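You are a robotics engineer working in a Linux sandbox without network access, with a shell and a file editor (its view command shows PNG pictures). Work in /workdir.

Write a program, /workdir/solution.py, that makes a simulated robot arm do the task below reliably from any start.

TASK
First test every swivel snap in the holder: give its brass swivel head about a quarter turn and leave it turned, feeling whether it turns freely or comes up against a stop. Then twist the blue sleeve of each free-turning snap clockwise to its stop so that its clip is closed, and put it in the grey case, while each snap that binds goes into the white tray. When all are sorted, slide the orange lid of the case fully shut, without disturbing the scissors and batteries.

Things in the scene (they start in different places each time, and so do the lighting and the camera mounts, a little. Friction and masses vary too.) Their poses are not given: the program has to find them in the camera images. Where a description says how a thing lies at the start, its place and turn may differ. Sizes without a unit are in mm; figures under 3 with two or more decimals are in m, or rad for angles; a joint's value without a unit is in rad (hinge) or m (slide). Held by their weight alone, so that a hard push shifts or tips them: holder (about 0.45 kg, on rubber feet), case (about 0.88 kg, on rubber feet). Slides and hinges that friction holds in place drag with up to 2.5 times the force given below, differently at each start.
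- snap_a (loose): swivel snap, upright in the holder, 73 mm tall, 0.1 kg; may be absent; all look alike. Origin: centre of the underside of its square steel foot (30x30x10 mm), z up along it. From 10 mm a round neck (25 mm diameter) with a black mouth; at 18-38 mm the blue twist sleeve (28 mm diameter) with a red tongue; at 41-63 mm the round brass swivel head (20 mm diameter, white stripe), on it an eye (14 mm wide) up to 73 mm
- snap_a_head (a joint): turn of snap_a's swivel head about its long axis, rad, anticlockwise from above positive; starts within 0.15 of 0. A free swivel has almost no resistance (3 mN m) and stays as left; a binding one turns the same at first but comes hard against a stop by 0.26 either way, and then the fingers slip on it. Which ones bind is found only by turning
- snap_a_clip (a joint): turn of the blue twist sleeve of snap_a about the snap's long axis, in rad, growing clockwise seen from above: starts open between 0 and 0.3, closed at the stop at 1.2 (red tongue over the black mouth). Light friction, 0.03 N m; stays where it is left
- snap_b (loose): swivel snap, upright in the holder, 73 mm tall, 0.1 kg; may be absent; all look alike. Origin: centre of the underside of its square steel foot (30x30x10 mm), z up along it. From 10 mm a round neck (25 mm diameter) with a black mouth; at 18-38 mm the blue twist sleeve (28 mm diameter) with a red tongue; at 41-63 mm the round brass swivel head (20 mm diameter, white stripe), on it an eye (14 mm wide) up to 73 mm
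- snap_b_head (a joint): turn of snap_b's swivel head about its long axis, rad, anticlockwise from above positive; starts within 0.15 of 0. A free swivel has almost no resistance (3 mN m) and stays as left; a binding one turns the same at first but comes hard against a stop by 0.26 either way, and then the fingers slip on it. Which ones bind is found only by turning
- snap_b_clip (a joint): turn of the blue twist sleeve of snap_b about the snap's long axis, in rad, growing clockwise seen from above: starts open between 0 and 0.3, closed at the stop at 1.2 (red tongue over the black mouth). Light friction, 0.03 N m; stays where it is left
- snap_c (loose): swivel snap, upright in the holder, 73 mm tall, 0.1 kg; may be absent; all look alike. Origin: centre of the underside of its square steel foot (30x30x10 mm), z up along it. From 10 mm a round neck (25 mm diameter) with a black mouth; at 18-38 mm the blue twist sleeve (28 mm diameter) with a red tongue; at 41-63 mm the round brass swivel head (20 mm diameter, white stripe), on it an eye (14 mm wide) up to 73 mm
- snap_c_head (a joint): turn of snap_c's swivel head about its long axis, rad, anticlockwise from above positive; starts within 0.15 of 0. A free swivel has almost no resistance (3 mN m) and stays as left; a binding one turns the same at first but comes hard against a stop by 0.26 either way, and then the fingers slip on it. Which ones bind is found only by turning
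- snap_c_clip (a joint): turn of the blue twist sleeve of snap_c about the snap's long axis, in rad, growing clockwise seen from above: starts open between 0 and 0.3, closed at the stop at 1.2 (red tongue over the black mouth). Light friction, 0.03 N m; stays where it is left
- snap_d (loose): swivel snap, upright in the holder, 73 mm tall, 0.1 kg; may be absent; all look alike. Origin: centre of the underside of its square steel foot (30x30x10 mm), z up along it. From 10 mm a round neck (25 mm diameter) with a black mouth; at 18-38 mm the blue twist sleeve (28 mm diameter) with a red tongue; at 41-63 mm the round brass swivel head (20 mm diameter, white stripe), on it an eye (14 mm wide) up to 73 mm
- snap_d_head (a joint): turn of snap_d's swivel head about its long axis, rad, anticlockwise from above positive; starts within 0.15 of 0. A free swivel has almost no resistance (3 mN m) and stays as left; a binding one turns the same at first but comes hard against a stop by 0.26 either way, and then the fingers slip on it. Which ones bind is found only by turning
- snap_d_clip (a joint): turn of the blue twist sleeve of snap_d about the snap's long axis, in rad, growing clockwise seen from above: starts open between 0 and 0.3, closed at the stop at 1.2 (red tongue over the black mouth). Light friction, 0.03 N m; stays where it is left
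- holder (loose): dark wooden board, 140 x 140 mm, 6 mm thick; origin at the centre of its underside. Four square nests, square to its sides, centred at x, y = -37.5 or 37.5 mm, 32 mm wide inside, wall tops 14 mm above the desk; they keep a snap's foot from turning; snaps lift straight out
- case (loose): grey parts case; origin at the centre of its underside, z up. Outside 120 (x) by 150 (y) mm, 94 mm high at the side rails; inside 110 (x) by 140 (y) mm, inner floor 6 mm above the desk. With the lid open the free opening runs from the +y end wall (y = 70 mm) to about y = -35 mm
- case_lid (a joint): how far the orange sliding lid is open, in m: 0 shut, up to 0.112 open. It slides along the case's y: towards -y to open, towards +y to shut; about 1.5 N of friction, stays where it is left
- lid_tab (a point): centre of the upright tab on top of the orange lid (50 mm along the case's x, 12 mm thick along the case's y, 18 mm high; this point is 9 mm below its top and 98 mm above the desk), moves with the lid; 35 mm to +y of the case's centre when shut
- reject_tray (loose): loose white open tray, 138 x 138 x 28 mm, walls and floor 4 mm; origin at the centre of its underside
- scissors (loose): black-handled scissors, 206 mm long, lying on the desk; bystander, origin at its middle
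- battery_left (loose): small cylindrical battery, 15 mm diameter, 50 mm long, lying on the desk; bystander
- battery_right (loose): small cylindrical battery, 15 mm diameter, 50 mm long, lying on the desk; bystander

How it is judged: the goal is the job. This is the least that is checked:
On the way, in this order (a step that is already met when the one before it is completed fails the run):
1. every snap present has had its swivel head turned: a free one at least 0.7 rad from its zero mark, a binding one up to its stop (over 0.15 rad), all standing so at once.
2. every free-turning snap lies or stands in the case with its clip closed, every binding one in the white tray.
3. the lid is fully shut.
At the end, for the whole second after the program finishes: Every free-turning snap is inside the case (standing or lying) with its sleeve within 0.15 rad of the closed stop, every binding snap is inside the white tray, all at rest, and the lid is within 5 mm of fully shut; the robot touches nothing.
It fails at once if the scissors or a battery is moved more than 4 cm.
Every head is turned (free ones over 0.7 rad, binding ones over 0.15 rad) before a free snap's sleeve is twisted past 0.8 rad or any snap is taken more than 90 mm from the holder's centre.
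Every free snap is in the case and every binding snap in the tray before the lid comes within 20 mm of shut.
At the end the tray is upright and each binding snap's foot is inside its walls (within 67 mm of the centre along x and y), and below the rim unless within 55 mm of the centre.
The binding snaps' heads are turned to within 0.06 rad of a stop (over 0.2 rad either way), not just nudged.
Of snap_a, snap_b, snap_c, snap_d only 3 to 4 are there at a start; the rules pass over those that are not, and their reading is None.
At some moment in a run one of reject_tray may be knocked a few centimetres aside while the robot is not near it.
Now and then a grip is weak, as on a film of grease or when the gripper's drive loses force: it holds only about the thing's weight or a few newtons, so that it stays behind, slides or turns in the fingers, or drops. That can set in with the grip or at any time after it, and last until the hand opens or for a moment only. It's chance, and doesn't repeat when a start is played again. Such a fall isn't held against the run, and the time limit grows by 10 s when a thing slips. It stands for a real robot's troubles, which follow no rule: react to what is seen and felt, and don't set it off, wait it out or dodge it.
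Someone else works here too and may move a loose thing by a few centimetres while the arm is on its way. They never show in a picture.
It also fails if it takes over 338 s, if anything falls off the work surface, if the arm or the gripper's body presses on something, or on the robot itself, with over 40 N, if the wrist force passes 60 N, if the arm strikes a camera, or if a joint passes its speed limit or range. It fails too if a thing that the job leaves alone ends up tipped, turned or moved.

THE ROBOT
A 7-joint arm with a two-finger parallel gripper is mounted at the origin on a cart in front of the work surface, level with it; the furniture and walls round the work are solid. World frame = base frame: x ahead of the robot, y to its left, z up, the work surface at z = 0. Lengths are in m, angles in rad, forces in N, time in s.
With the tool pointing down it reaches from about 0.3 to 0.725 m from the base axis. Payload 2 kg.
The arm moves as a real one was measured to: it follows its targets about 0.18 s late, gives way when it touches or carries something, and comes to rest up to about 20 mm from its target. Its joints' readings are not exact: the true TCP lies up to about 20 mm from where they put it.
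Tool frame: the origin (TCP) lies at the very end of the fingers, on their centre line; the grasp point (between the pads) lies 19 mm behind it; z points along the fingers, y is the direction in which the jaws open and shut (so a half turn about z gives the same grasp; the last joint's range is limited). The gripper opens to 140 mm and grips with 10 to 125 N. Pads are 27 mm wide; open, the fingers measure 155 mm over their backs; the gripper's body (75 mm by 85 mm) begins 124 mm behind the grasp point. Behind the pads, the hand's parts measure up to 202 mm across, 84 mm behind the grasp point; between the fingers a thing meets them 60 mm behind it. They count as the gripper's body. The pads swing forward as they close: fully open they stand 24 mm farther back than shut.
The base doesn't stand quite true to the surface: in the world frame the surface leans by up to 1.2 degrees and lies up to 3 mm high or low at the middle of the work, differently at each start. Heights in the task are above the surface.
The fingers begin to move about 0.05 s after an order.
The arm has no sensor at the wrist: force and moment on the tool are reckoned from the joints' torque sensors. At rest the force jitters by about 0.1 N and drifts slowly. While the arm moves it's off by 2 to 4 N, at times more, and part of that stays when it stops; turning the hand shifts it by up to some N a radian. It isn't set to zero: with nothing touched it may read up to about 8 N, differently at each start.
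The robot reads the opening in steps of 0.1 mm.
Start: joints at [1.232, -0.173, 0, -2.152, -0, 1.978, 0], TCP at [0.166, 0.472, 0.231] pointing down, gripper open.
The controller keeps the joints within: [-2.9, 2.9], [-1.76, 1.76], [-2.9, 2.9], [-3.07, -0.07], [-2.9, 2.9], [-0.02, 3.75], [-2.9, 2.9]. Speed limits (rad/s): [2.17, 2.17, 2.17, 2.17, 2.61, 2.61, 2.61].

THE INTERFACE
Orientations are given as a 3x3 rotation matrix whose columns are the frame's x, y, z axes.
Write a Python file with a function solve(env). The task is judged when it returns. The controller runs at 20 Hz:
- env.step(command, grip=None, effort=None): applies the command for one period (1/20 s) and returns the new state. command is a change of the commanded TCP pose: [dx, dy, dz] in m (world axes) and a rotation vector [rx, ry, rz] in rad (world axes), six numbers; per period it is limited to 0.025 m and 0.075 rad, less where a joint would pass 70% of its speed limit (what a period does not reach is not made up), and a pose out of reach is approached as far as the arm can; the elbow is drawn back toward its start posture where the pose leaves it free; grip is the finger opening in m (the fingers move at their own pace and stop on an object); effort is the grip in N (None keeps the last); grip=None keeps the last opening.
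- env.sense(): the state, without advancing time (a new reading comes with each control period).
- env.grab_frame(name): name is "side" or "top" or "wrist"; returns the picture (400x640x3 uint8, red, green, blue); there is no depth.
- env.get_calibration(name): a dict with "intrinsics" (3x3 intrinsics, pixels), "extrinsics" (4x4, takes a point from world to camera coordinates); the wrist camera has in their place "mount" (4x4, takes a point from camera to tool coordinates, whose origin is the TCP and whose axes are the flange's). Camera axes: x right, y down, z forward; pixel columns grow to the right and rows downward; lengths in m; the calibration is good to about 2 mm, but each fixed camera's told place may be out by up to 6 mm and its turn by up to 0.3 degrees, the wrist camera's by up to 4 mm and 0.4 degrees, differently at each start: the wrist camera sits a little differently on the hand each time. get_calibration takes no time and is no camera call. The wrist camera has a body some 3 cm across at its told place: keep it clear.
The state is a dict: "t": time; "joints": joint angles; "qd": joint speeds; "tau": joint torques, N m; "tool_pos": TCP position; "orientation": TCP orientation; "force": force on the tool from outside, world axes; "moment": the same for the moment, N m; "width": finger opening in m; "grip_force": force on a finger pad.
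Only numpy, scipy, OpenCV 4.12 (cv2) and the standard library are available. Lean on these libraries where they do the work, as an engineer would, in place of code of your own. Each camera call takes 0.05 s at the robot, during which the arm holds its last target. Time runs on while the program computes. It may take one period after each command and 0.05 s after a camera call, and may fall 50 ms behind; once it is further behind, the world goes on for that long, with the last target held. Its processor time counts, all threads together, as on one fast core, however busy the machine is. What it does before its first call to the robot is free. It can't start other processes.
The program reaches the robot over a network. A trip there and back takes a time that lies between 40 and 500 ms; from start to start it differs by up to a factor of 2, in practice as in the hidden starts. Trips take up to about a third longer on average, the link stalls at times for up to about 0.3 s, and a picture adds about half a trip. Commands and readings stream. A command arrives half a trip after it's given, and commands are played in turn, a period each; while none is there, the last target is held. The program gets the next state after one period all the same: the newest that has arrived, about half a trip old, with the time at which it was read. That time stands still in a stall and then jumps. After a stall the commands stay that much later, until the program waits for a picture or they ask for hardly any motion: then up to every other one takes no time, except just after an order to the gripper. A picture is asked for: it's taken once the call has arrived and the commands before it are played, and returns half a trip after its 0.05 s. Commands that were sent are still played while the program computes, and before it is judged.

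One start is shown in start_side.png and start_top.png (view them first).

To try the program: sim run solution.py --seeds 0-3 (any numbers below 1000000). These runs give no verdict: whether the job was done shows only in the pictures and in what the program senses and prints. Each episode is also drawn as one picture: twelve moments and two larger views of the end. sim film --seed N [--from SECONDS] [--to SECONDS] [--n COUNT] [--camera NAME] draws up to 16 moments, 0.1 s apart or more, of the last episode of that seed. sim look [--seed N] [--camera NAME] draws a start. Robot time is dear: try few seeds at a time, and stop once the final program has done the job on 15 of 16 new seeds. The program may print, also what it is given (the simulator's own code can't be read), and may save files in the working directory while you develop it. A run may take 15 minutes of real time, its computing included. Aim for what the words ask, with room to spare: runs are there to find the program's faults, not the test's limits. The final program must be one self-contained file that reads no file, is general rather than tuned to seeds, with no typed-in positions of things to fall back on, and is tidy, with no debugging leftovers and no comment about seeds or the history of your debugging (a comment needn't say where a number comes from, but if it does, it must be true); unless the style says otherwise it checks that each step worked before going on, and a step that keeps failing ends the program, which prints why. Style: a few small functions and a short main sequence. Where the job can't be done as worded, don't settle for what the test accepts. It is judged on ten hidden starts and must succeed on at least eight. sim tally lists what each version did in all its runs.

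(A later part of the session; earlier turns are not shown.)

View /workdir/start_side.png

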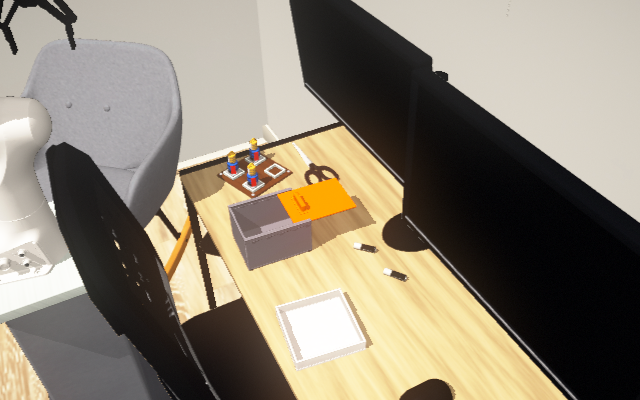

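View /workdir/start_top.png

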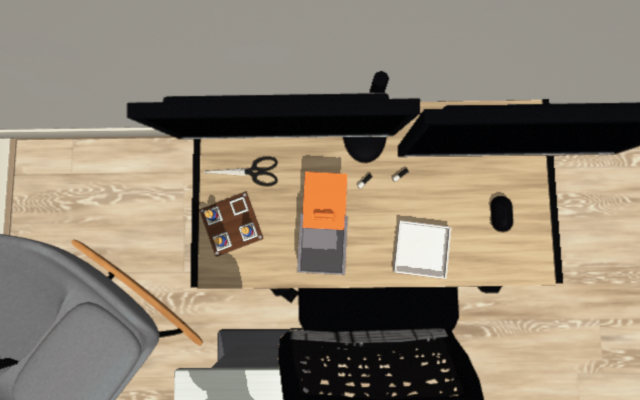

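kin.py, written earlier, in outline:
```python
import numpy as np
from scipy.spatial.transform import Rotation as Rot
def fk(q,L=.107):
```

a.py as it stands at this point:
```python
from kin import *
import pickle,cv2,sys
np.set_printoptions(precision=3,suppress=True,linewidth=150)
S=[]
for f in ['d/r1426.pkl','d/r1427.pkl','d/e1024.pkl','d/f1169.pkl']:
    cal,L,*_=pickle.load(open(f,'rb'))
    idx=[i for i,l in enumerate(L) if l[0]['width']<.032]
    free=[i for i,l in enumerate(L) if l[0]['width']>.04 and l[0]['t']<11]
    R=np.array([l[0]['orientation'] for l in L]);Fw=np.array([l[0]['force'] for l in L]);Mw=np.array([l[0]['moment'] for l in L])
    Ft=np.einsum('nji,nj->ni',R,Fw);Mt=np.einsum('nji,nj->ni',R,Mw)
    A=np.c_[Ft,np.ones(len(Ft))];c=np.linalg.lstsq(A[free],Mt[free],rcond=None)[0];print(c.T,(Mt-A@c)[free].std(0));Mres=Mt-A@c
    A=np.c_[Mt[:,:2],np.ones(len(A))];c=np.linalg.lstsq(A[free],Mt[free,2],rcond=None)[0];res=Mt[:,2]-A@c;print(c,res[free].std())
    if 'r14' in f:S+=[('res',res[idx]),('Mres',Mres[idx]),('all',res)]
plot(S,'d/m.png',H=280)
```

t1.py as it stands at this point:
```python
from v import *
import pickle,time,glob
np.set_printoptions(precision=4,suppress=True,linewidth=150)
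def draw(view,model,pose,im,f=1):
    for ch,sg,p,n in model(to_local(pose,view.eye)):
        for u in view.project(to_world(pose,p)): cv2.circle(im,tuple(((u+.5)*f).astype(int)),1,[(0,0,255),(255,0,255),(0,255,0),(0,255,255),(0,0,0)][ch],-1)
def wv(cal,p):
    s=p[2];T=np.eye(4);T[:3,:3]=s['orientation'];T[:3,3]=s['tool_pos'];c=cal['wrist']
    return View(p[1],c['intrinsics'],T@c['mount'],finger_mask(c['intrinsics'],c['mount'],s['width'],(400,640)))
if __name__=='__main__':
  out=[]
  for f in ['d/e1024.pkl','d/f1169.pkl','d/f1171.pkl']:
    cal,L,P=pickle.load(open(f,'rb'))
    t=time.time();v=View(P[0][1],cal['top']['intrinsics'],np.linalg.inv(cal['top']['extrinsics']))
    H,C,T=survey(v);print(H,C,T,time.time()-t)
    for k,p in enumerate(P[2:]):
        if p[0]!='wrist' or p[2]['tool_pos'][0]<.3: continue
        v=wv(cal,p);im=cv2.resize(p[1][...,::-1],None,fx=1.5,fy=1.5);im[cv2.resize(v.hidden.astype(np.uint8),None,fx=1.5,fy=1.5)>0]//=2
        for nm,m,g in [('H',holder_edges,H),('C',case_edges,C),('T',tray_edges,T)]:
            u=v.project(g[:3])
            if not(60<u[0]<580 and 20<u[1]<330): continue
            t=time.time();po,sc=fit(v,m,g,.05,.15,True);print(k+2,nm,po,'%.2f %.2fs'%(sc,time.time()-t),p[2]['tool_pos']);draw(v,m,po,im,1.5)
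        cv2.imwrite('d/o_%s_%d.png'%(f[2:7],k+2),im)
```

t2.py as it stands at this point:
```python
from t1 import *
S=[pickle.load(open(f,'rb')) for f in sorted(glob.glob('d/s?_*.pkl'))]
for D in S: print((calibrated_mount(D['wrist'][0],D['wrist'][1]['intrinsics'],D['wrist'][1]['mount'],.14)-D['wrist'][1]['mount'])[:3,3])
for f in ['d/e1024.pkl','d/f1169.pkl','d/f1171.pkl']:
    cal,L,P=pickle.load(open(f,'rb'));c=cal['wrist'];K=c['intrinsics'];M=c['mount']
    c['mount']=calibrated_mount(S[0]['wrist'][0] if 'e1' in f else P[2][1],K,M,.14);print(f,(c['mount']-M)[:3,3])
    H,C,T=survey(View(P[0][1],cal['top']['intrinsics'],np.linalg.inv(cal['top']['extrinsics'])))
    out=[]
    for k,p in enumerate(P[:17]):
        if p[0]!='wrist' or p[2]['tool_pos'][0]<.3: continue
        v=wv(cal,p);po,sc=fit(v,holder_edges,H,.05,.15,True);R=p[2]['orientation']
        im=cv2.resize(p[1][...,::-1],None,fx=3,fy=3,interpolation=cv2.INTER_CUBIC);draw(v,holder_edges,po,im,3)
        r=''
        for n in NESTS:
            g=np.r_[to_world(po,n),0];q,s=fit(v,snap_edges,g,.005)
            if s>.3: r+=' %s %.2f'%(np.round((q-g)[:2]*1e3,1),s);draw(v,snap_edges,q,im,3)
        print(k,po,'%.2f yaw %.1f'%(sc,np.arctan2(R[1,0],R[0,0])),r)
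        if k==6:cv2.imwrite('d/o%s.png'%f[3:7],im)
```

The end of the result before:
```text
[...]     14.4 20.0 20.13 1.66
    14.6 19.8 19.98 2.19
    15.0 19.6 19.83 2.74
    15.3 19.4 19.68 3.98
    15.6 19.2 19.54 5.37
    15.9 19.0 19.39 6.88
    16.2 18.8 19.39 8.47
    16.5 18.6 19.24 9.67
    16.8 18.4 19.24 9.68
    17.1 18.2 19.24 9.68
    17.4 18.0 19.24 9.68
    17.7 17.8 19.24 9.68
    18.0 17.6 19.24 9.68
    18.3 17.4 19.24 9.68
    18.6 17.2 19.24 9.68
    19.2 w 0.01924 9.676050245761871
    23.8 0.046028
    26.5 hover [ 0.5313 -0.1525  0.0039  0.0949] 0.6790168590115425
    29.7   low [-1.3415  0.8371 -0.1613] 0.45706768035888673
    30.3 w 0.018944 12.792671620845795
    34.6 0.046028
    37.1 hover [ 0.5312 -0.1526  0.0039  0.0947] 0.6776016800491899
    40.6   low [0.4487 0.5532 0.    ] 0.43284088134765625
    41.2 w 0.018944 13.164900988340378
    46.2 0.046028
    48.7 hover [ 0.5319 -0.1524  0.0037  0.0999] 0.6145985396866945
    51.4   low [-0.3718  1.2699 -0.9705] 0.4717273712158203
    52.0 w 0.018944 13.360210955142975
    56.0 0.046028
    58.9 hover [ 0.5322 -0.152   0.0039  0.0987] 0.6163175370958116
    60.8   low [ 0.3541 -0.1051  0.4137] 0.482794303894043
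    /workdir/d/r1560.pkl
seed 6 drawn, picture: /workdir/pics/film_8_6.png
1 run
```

```bash
cd /workdir; cat > a.py <<'E'
from kin import *
import pickle,cv2,sys
S=[];ims=[]
for f in sys.argv[1:]:
    cal,L,P,F=pickle.load(open(f,'rb'))
    idx=[i for i,l in enumerate(L[:-9]) if l[0]['t']>18 and min(x[0]['width'] for x in L[max(0,i-8):i+8])<.032]
    l=[L[i] for i in idx]
    S+=[('Mz',[x[0]['moment'][2] for x in l]),('q7',[x[0]['joints'][6] for x in l]),('qd7',[x[0]['qd'][6] for x in l]),('F',[x[0]['force'] for x in l]),('gf',[x[0]['grip_force'] for x in l]),('w',[min(x[0]['width'],.021) for x in l])]
    ims+=[cv2.resize(p[1][170:290,270:380,::-1],None,fx=2.9,fy=2.9,interpolation=cv2.INTER_CUBIC) for p in P if p[2]['tool_pos'][2]<.07]
plot(S,'d/m.png',H=200)
ims+=[ims[0]*0]*(-len(ims)%6)
cv2.imwrite('d/w.png',np.vstack([np.hstack(ims[i:i+6]) for i in range(0,len(ims),6)]))
E
python3 a.py d/r1560.pkl
```

View /workdir/d/m.png

View /workdir/d/w.png

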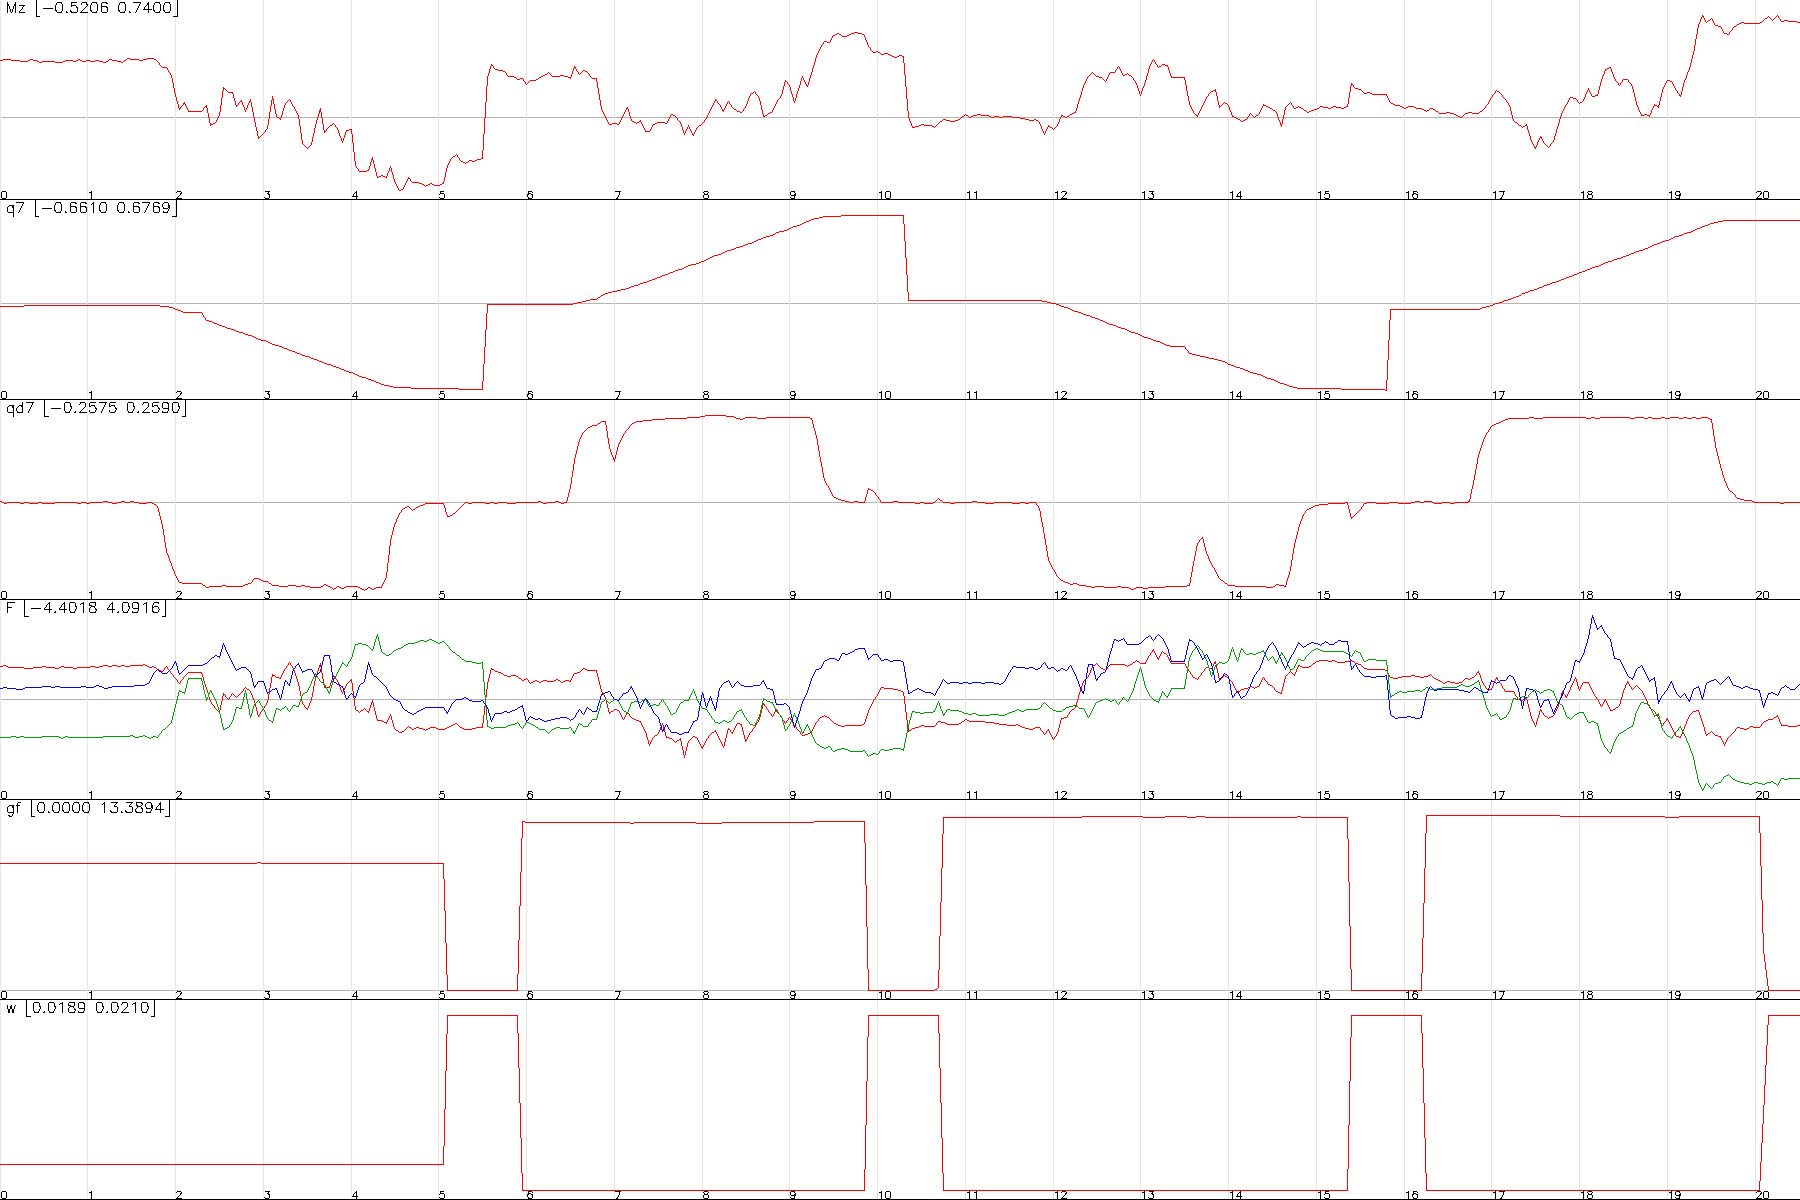

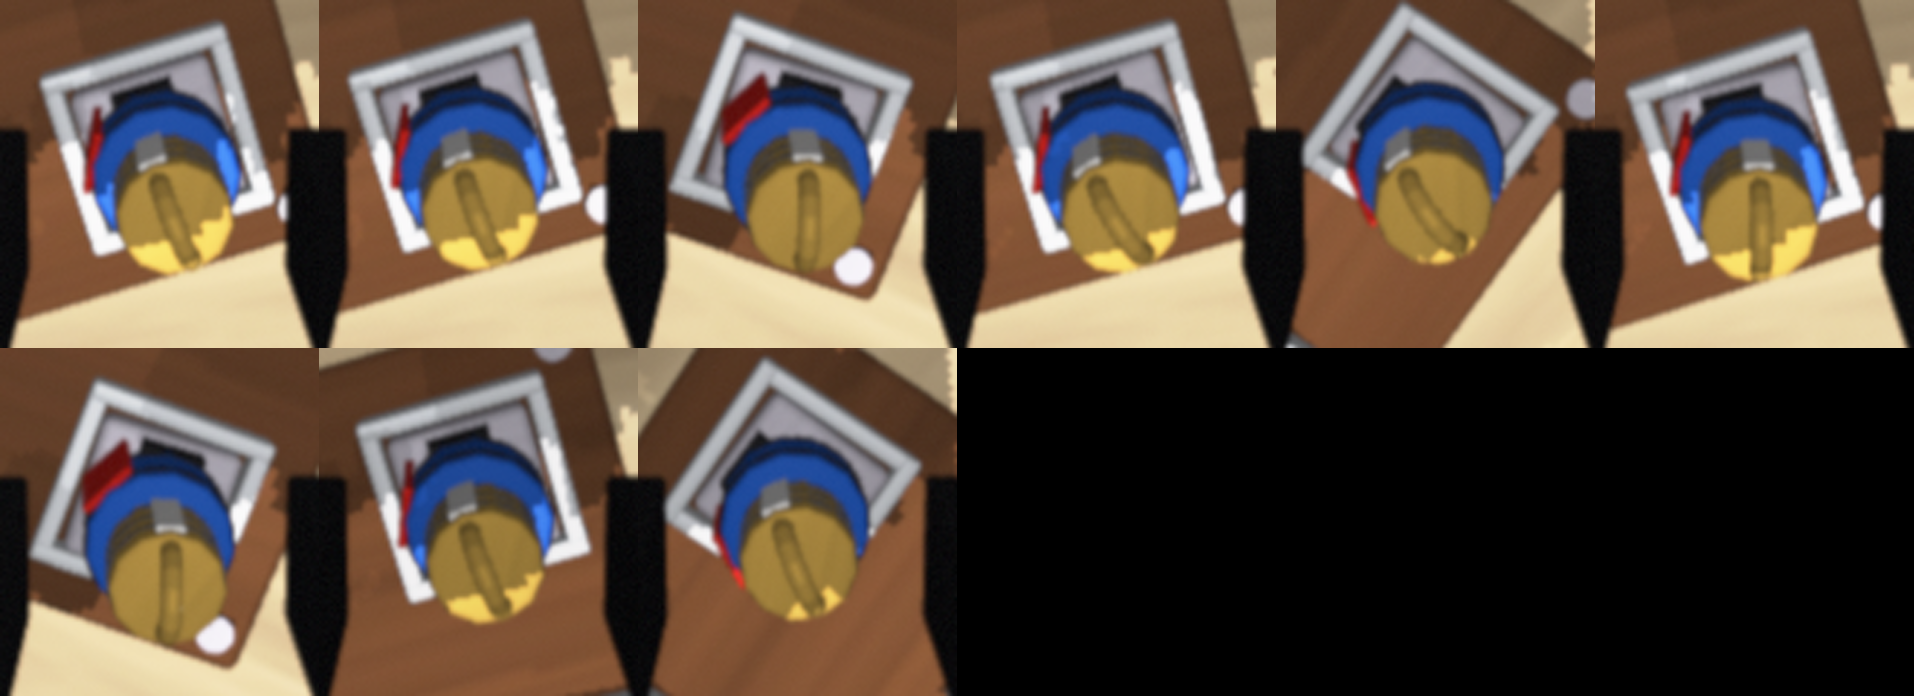

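```bash
cd /workdir; cat > ang.py <<'E'

def bearing(view, snap, radius, heights, span, response):
    """The direction, seen from the snap's axis, in which a mark lies on the side facing the camera."""
    facing = np.arctan2(*(view.eye - snap[:3])[1::-1])
    angles = facing + np.arange(-span, span, 0.01)
    points = snap[:3] + (radius * heading(angles) + np.array([up(z) for z in heights])[:, None]) * MM
    strength = ndimage.gaussian_filter1d(np.nan_to_num(response(points)).mean(0), 3)
    peak = np.argmax(ndimage.uniform_filter1d(strength, 40))
    parts, _ = ndimage.label(strength > (strength[peak] + np.median(strength)) / 2)
    return angles[parts == parts[peak]].mean(), strength[peak] - np.median(strength)


def stripe_bearing(view, snap):
    return bearing(view, snap, 10.3, range(49, 61, 2), 1.15, lambda points: -view.sample(WARM, points))


def tongue_bearing(view, snap):
    return bearing(view, snap, 15.5, range(14, 28, 2), 1.9, lambda points: view.sample(RED, points))
E
cat > t4.py <<'E'
from t1 import *
exec(open('ang.py').read())
import sys
ims=[]
for f in sys.argv[1:]:
    cal,L,P,F=pickle.load(open(f,'rb'));c=cal['wrist'];c['mount']=calibrated_mount(P[0][1],c['intrinsics'],c['mount'],.14)
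    for k,p in enumerate(P):
        if p[0]!='wrist' or p[2]['tool_pos'][2]>.07: continue
        H=[x[3][0] for x in F if x[0]<=k and x[1]=='holder_edges'][-1];q=[x[3][0] for x in F if x[0]<=k and x[1]=='snap_edges'][-1]
        v=wv(cal,p);H,hs=fit(v,holder_edges,H,.012,.25);q,s=fit(v,snap_edges,q,.006)
        a,sa=stripe_bearing(v,q);b,sb=tongue_bearing(v,q);R=p[2]['orientation']
        print(k,'H %.3f %.2f hand %.2f stripe %.2f (%.2f) tongue %.2f (%.2f)'%(H[3],hs,np.arctan2(R[1,0],R[0,0])-H[3],wrap(a-H[3]-np.pi),sa,wrap(b-H[3]-np.pi),sb))
        im=cv2.resize(p[1][...,::-1],None,fx=4,fy=4,interpolation=cv2.INTER_CUBIC)
        for an,r,zs in [(a,10.3,(49,59)),(b,15.5,(14,26))]:
            for z in zs: cv2.circle(im,tuple(((v.project(q[:3]+(r*heading(an)+up(z))*MM)+.5)*4).astype(int)),2,(0,255,0),-1)
        ims.append(im[740:1040,1140:1440])
ims+=[ims[0]*0]*(-len(ims)%6)
cv2.imwrite('d/w.png',np.vstack([np.hstack(ims[i:i+6]) for i in range(0,len(ims),6)]))
E
python3 t4.py d/r1426.pkl d/r1427.pkl d/r1560.pkl
```

View /workdir/d/w.png

```text
4 H -0.273 0.59 hand -0.69 stripe -1.71 (1.55) tongue 1.04 (0.19)
5 H -0.274 0.45 hand 0.84 stripe -0.10 (1.19) tongue 1.11 (0.44)
7 H -0.274 0.46 hand -0.69 stripe -1.72 (1.29) tongue 0.96 (0.44)
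8 H -0.063 0.65 hand 0.63 stripe 1.71 (1.29) tongue 1.25 (0.26)
10 H -0.066 0.56 hand -0.89 stripe -1.91 (1.30) tongue 0.91 (0.25)
11 H -0.066 0.64 hand 0.63 stripe -0.30 (1.21) tongue 1.08 (0.57)
13 H -0.059 0.53 hand 1.08 stripe 0.17 (1.26) tongue 1.13 (0.62)
14 H -0.061 0.53 hand 1.09 stripe 0.15 (1.17) tongue 1.13 (0.61)
15 H -0.198 0.54 hand -0.27 stripe -1.25 (1.47) tongue -0.08 (0.62)
17 H -0.195 0.62 hand 1.22 stripe 2.40 (1.33) tongue 1.04 (0.44)
18 H -0.195 0.65 hand 1.23 stripe 2.38 (1.39) tongue 1.03 (0.38)
19 H -0.579 0.49 hand 0.12 stripe -0.95 (1.11) tongue -0.06 (0.61)
4 H 0.098 0.58 hand -0.69 stripe -1.69 (1.36) tongue 1.03 (0.49)
5 H 0.096 0.63 hand 0.84 stripe 1.99 (1.70) tongue 1.19 (0.77)
7 H 0.096 0.58 hand -0.68 stripe -1.69 (1.04) tongue 0.89 (0.90)
8 H 0.097 0.62 hand -0.69 stripe 0.42 (1.22) tongue 0.89 (0.89)
9 H 0.095 0.59 hand 0.84 stripe -0.13 (1.23) tongue 0.97 (0.99)
11 H 0.096 0.63 hand -0.68 stripe -1.71 (1.80) tongue 1.00 (0.59)
12 H 0.096 0.63 hand -0.68 stripe -1.72 (1.74) tongue 1.02 (0.57)
13 H 0.190 0.62 hand 0.74 stripe -0.18 (1.52) tongue 1.14 (0.78)
15 H 0.189 0.60 hand 1.00 stripe 2.20 (1.61) tongue 1.19 (0.82)
16 H 0.190 0.60 hand 1.00 stripe 2.20 (1.42) tongue 1.19 (0.82)
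17 H 0.007 0.55 hand -0.31 stripe -1.31 (1.98) tongue -0.01 (0.71)
19 H -0.006 0.60 hand 1.28 stripe 0.33 (1.24) tongue 0.97 (0.98)
20 H -0.005 0.59 hand 1.29 stripe 0.31 (1.25) tongue 0.97 (0.97)
21 H -0.280 0.60 hand 0.07 stripe 1.04 (1.17) tongue -0.01 (0.71)
4 H 0.096 0.63 hand -0.29 stripe -1.23 (1.67) tongue 1.40 (0.62)
5 H 0.095 0.65 hand -0.29 stripe -1.25 (1.74) tongue 1.43 (0.50)
6 H 0.096 0.63 hand 0.36 stripe 1.53 (1.51) tongue 1.19 (0.83)
8 H 0.096 0.63 hand -0.28 stripe -1.28 (1.37) tongue 1.42 (0.40)
9 H 0.096 0.62 hand -0.97 stripe -1.99 (1.37) tongue 0.78 (0.08)
11 H 0.095 0.65 hand -0.31 stripe -1.29 (1.70) tongue 1.34 (0.59)
12 H 0.097 0.63 hand 0.36 stripe 1.53 (1.56) tongue 1.19 (0.82)
14 H 0.105 0.54 hand -0.29 stripe -1.28 (1.66) tongue 1.21 (0.31)
15 H 0.096 0.56 hand -0.97 stripe -1.95 (1.44) tongue 0.95 (0.01)
```

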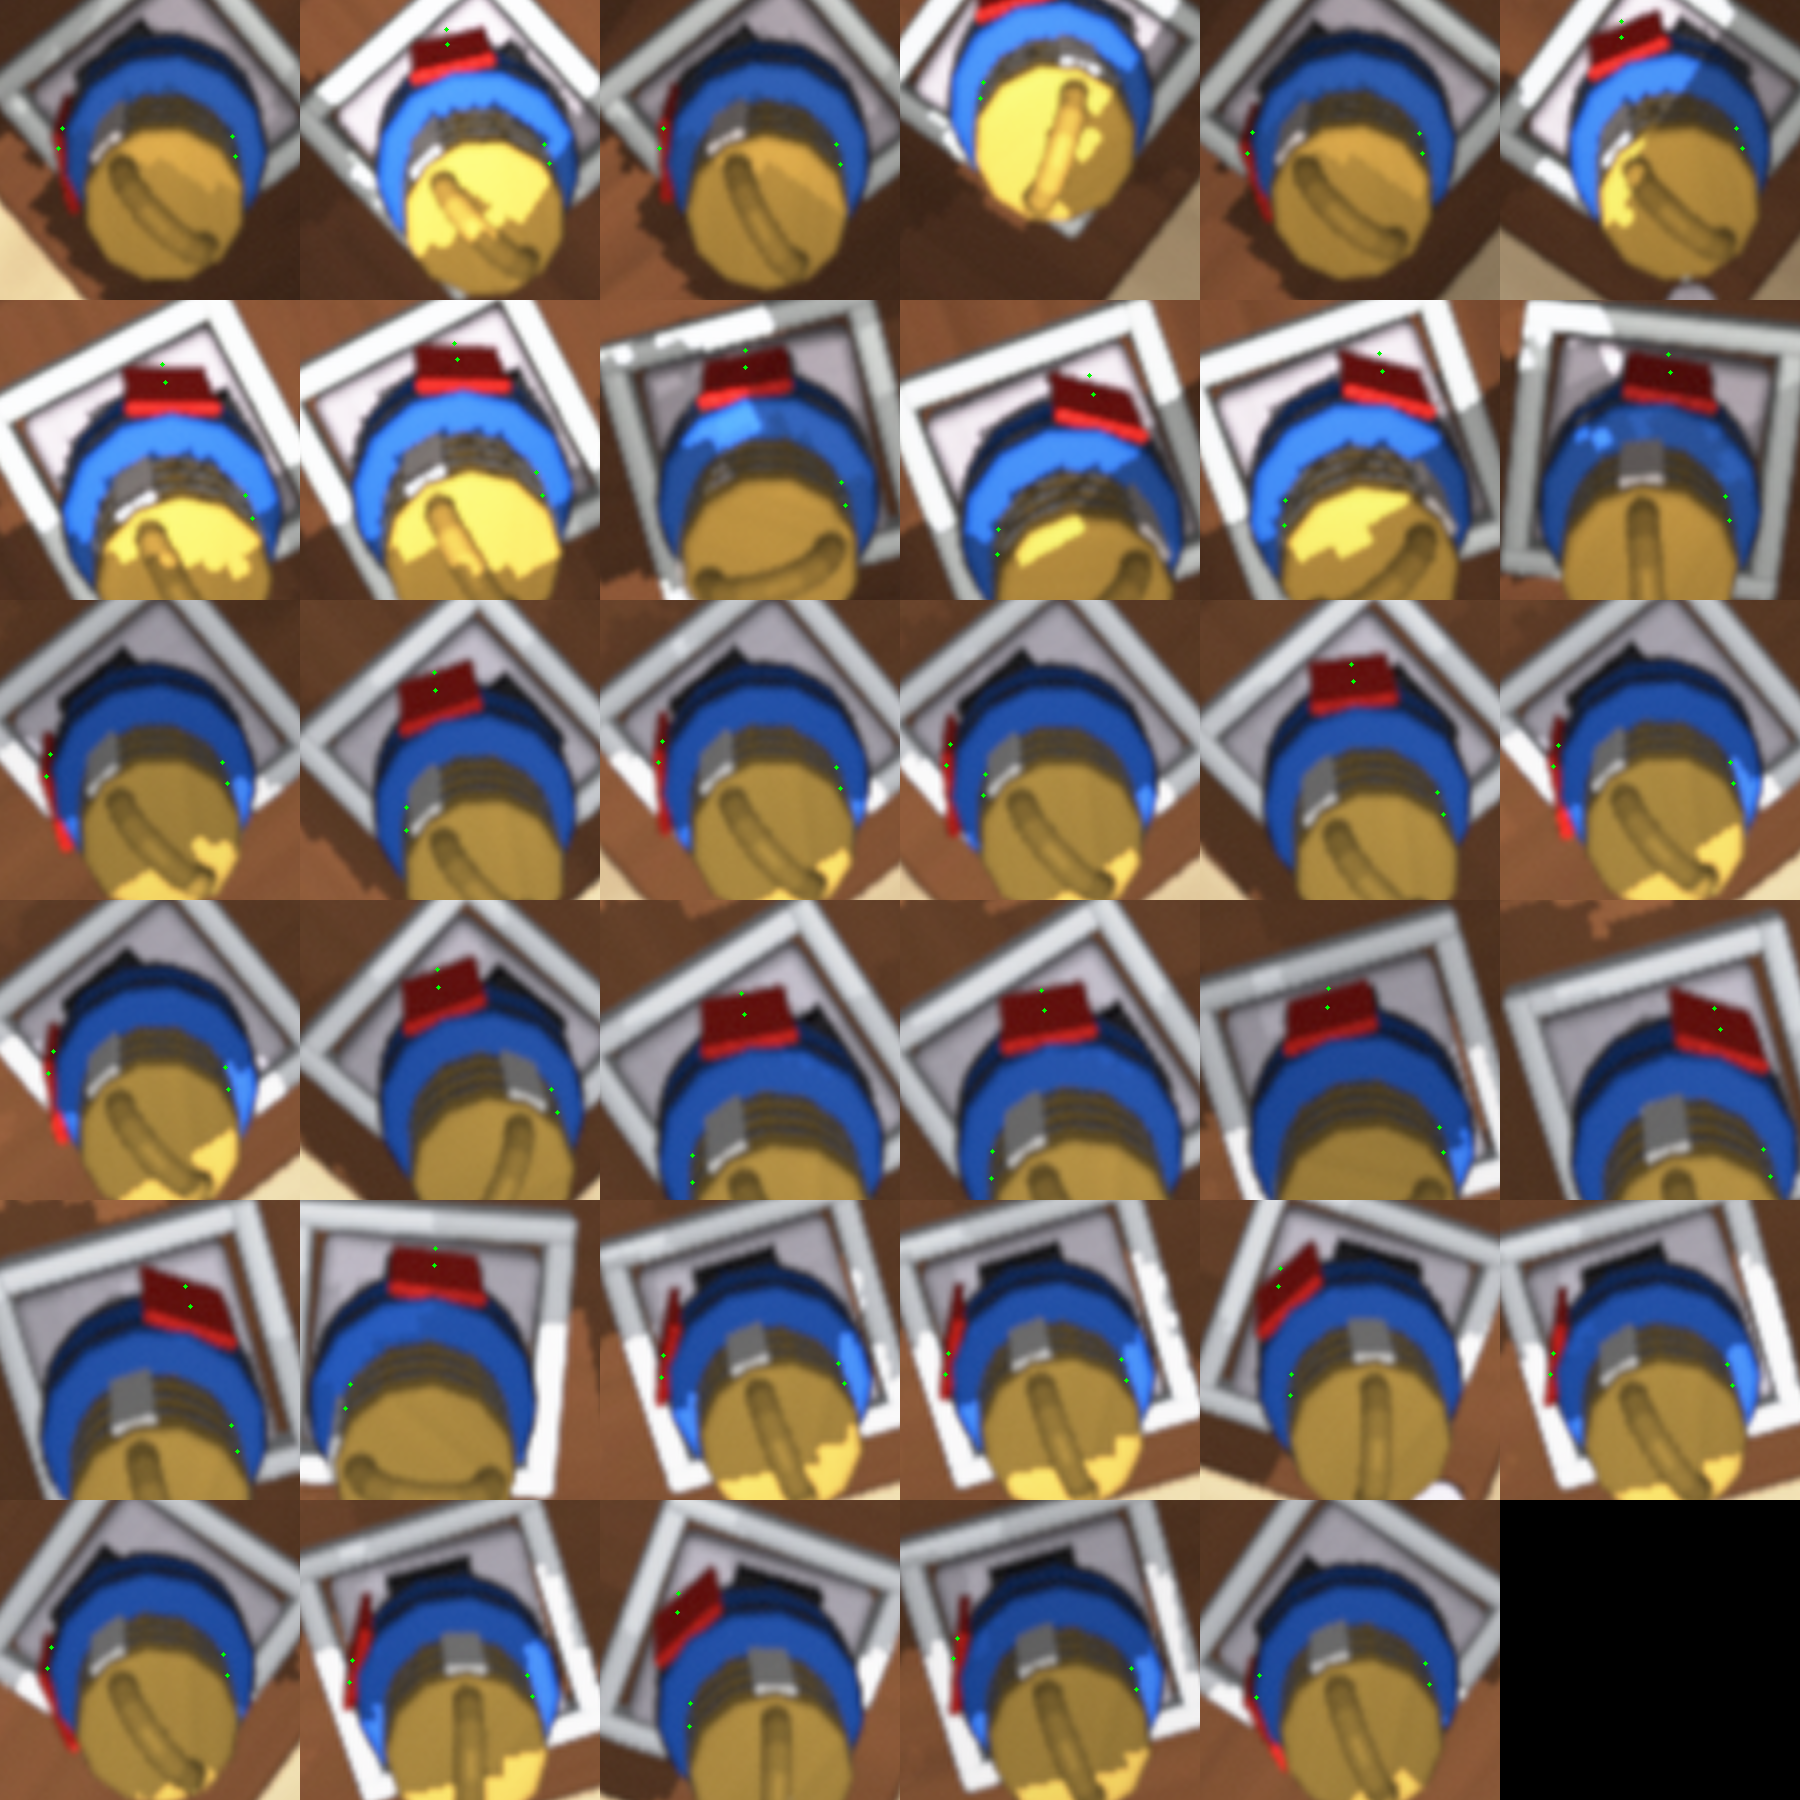

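```bash
cd /workdir; python3 - <<'E'
s=open('ang.py').read()
s=s.replace('''bearing(view, snap, 10.3, range(49, 61, 2), 1.15, lambda points: -view.sample(WARM, points))''','''bearing(view, snap, 9.8, range(49, 60, 2), 1.0,
                   lambda points: view.sample(LIGHT, points) - abs(view.sample(WARM, points)))''').replace("range(14, 28, 2)","range(21, 34, 2)")
open('ang.py','w').write(s)
E
python3 t4.py d/r1426.pkl d/r1427.pkl d/r1560.pkl
```

View /workdir/d/w.png

```text
4 H -0.273 0.59 hand -0.69 stripe 0.11 (1.53) tongue 1.04 (0.31)
5 H -0.274 0.45 hand 0.84 stripe 1.68 (1.47) tongue 1.10 (0.86)
7 H -0.274 0.46 hand -0.69 stripe -0.07 (1.19) tongue 1.20 (0.24)
8 H -0.063 0.65 hand 0.63 stripe 0.26 (0.93) tongue 0.97 (0.57)
10 H -0.066 0.56 hand -0.89 stripe -0.06 (1.66) tongue 0.89 (0.38)
11 H -0.066 0.64 hand 0.63 stripe 1.50 (2.27) tongue 1.05 (0.92)
13 H -0.059 0.53 hand 1.08 stripe 1.70 (1.11) tongue 1.12 (0.98)
14 H -0.061 0.53 hand 1.09 stripe 1.70 (0.98) tongue 1.12 (0.97)
15 H -0.198 0.54 hand -0.27 stripe 0.35 (0.74) tongue -0.08 (0.98)
17 H -0.195 0.62 hand 1.22 stripe 0.42 (1.18) tongue 1.03 (0.89)
18 H -0.195 0.65 hand 1.23 stripe 0.43 (0.98) tongue 1.03 (0.83)
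19 H -0.579 0.49 hand 0.12 stripe 0.23 (1.40) tongue -0.05 (0.98)
4 H 0.098 0.58 hand -0.69 stripe 0.10 (1.44) tongue 1.03 (0.42)
5 H 0.096 0.63 hand 0.84 stripe 1.65 (1.59) tongue 1.17 (1.00)
7 H 0.096 0.58 hand -0.68 stripe 0.08 (1.66) tongue 0.78 (0.77)
8 H 0.097 0.62 hand -0.69 stripe 0.07 (1.53) tongue 0.77 (0.65)
9 H 0.095 0.59 hand 0.84 stripe 1.64 (1.70) tongue 0.97 (1.00)
11 H 0.096 0.63 hand -0.68 stripe 0.07 (1.58) tongue 1.00 (0.44)
12 H 0.096 0.63 hand -0.68 stripe 0.06 (1.50) tongue 1.02 (0.41)
13 H 0.190 0.62 hand 0.74 stripe 0.22 (1.55) tongue 1.12 (1.00)
15 H 0.189 0.60 hand 1.00 stripe 1.68 (1.41) tongue 1.18 (1.00)
16 H 0.190 0.60 hand 1.00 stripe 1.68 (1.41) tongue 1.18 (1.00)
17 H 0.007 0.55 hand -0.31 stripe -1.21 (0.57) tongue -0.02 (1.00)
19 H -0.006 0.60 hand 1.28 stripe 1.63 (1.74) tongue 0.98 (1.00)
20 H -0.005 0.59 hand 1.29 stripe 1.63 (1.76) tongue 0.97 (1.00)
21 H -0.280 0.60 hand 0.07 stripe 0.83 (0.42) tongue -0.02 (1.00)
4 H 0.096 0.63 hand -0.29 stripe 0.10 (1.51) tongue 0.96 (0.61)
5 H 0.095 0.65 hand -0.29 stripe 0.10 (1.45) tongue 0.87 (0.51)
6 H 0.096 0.63 hand 0.36 stripe 0.27 (1.41) tongue 1.15 (0.98)
8 H 0.096 0.63 hand -0.28 stripe 0.36 (1.31) tongue 1.52 (0.10)
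9 H 0.096 0.62 hand -0.97 stripe -0.25 (1.45) tongue 0.79 (0.30)
11 H 0.095 0.65 hand -0.31 stripe -0.34 (1.51) tongue 0.84 (0.56)
12 H 0.097 0.63 hand 0.36 stripe 0.27 (1.34) tongue 1.14 (0.98)
14 H 0.105 0.54 hand -0.29 stripe 0.12 (1.63) tongue 0.92 (0.51)
15 H 0.096 0.56 hand -0.97 stripe -0.53 (1.54) tongue 0.89 (0.24)
```

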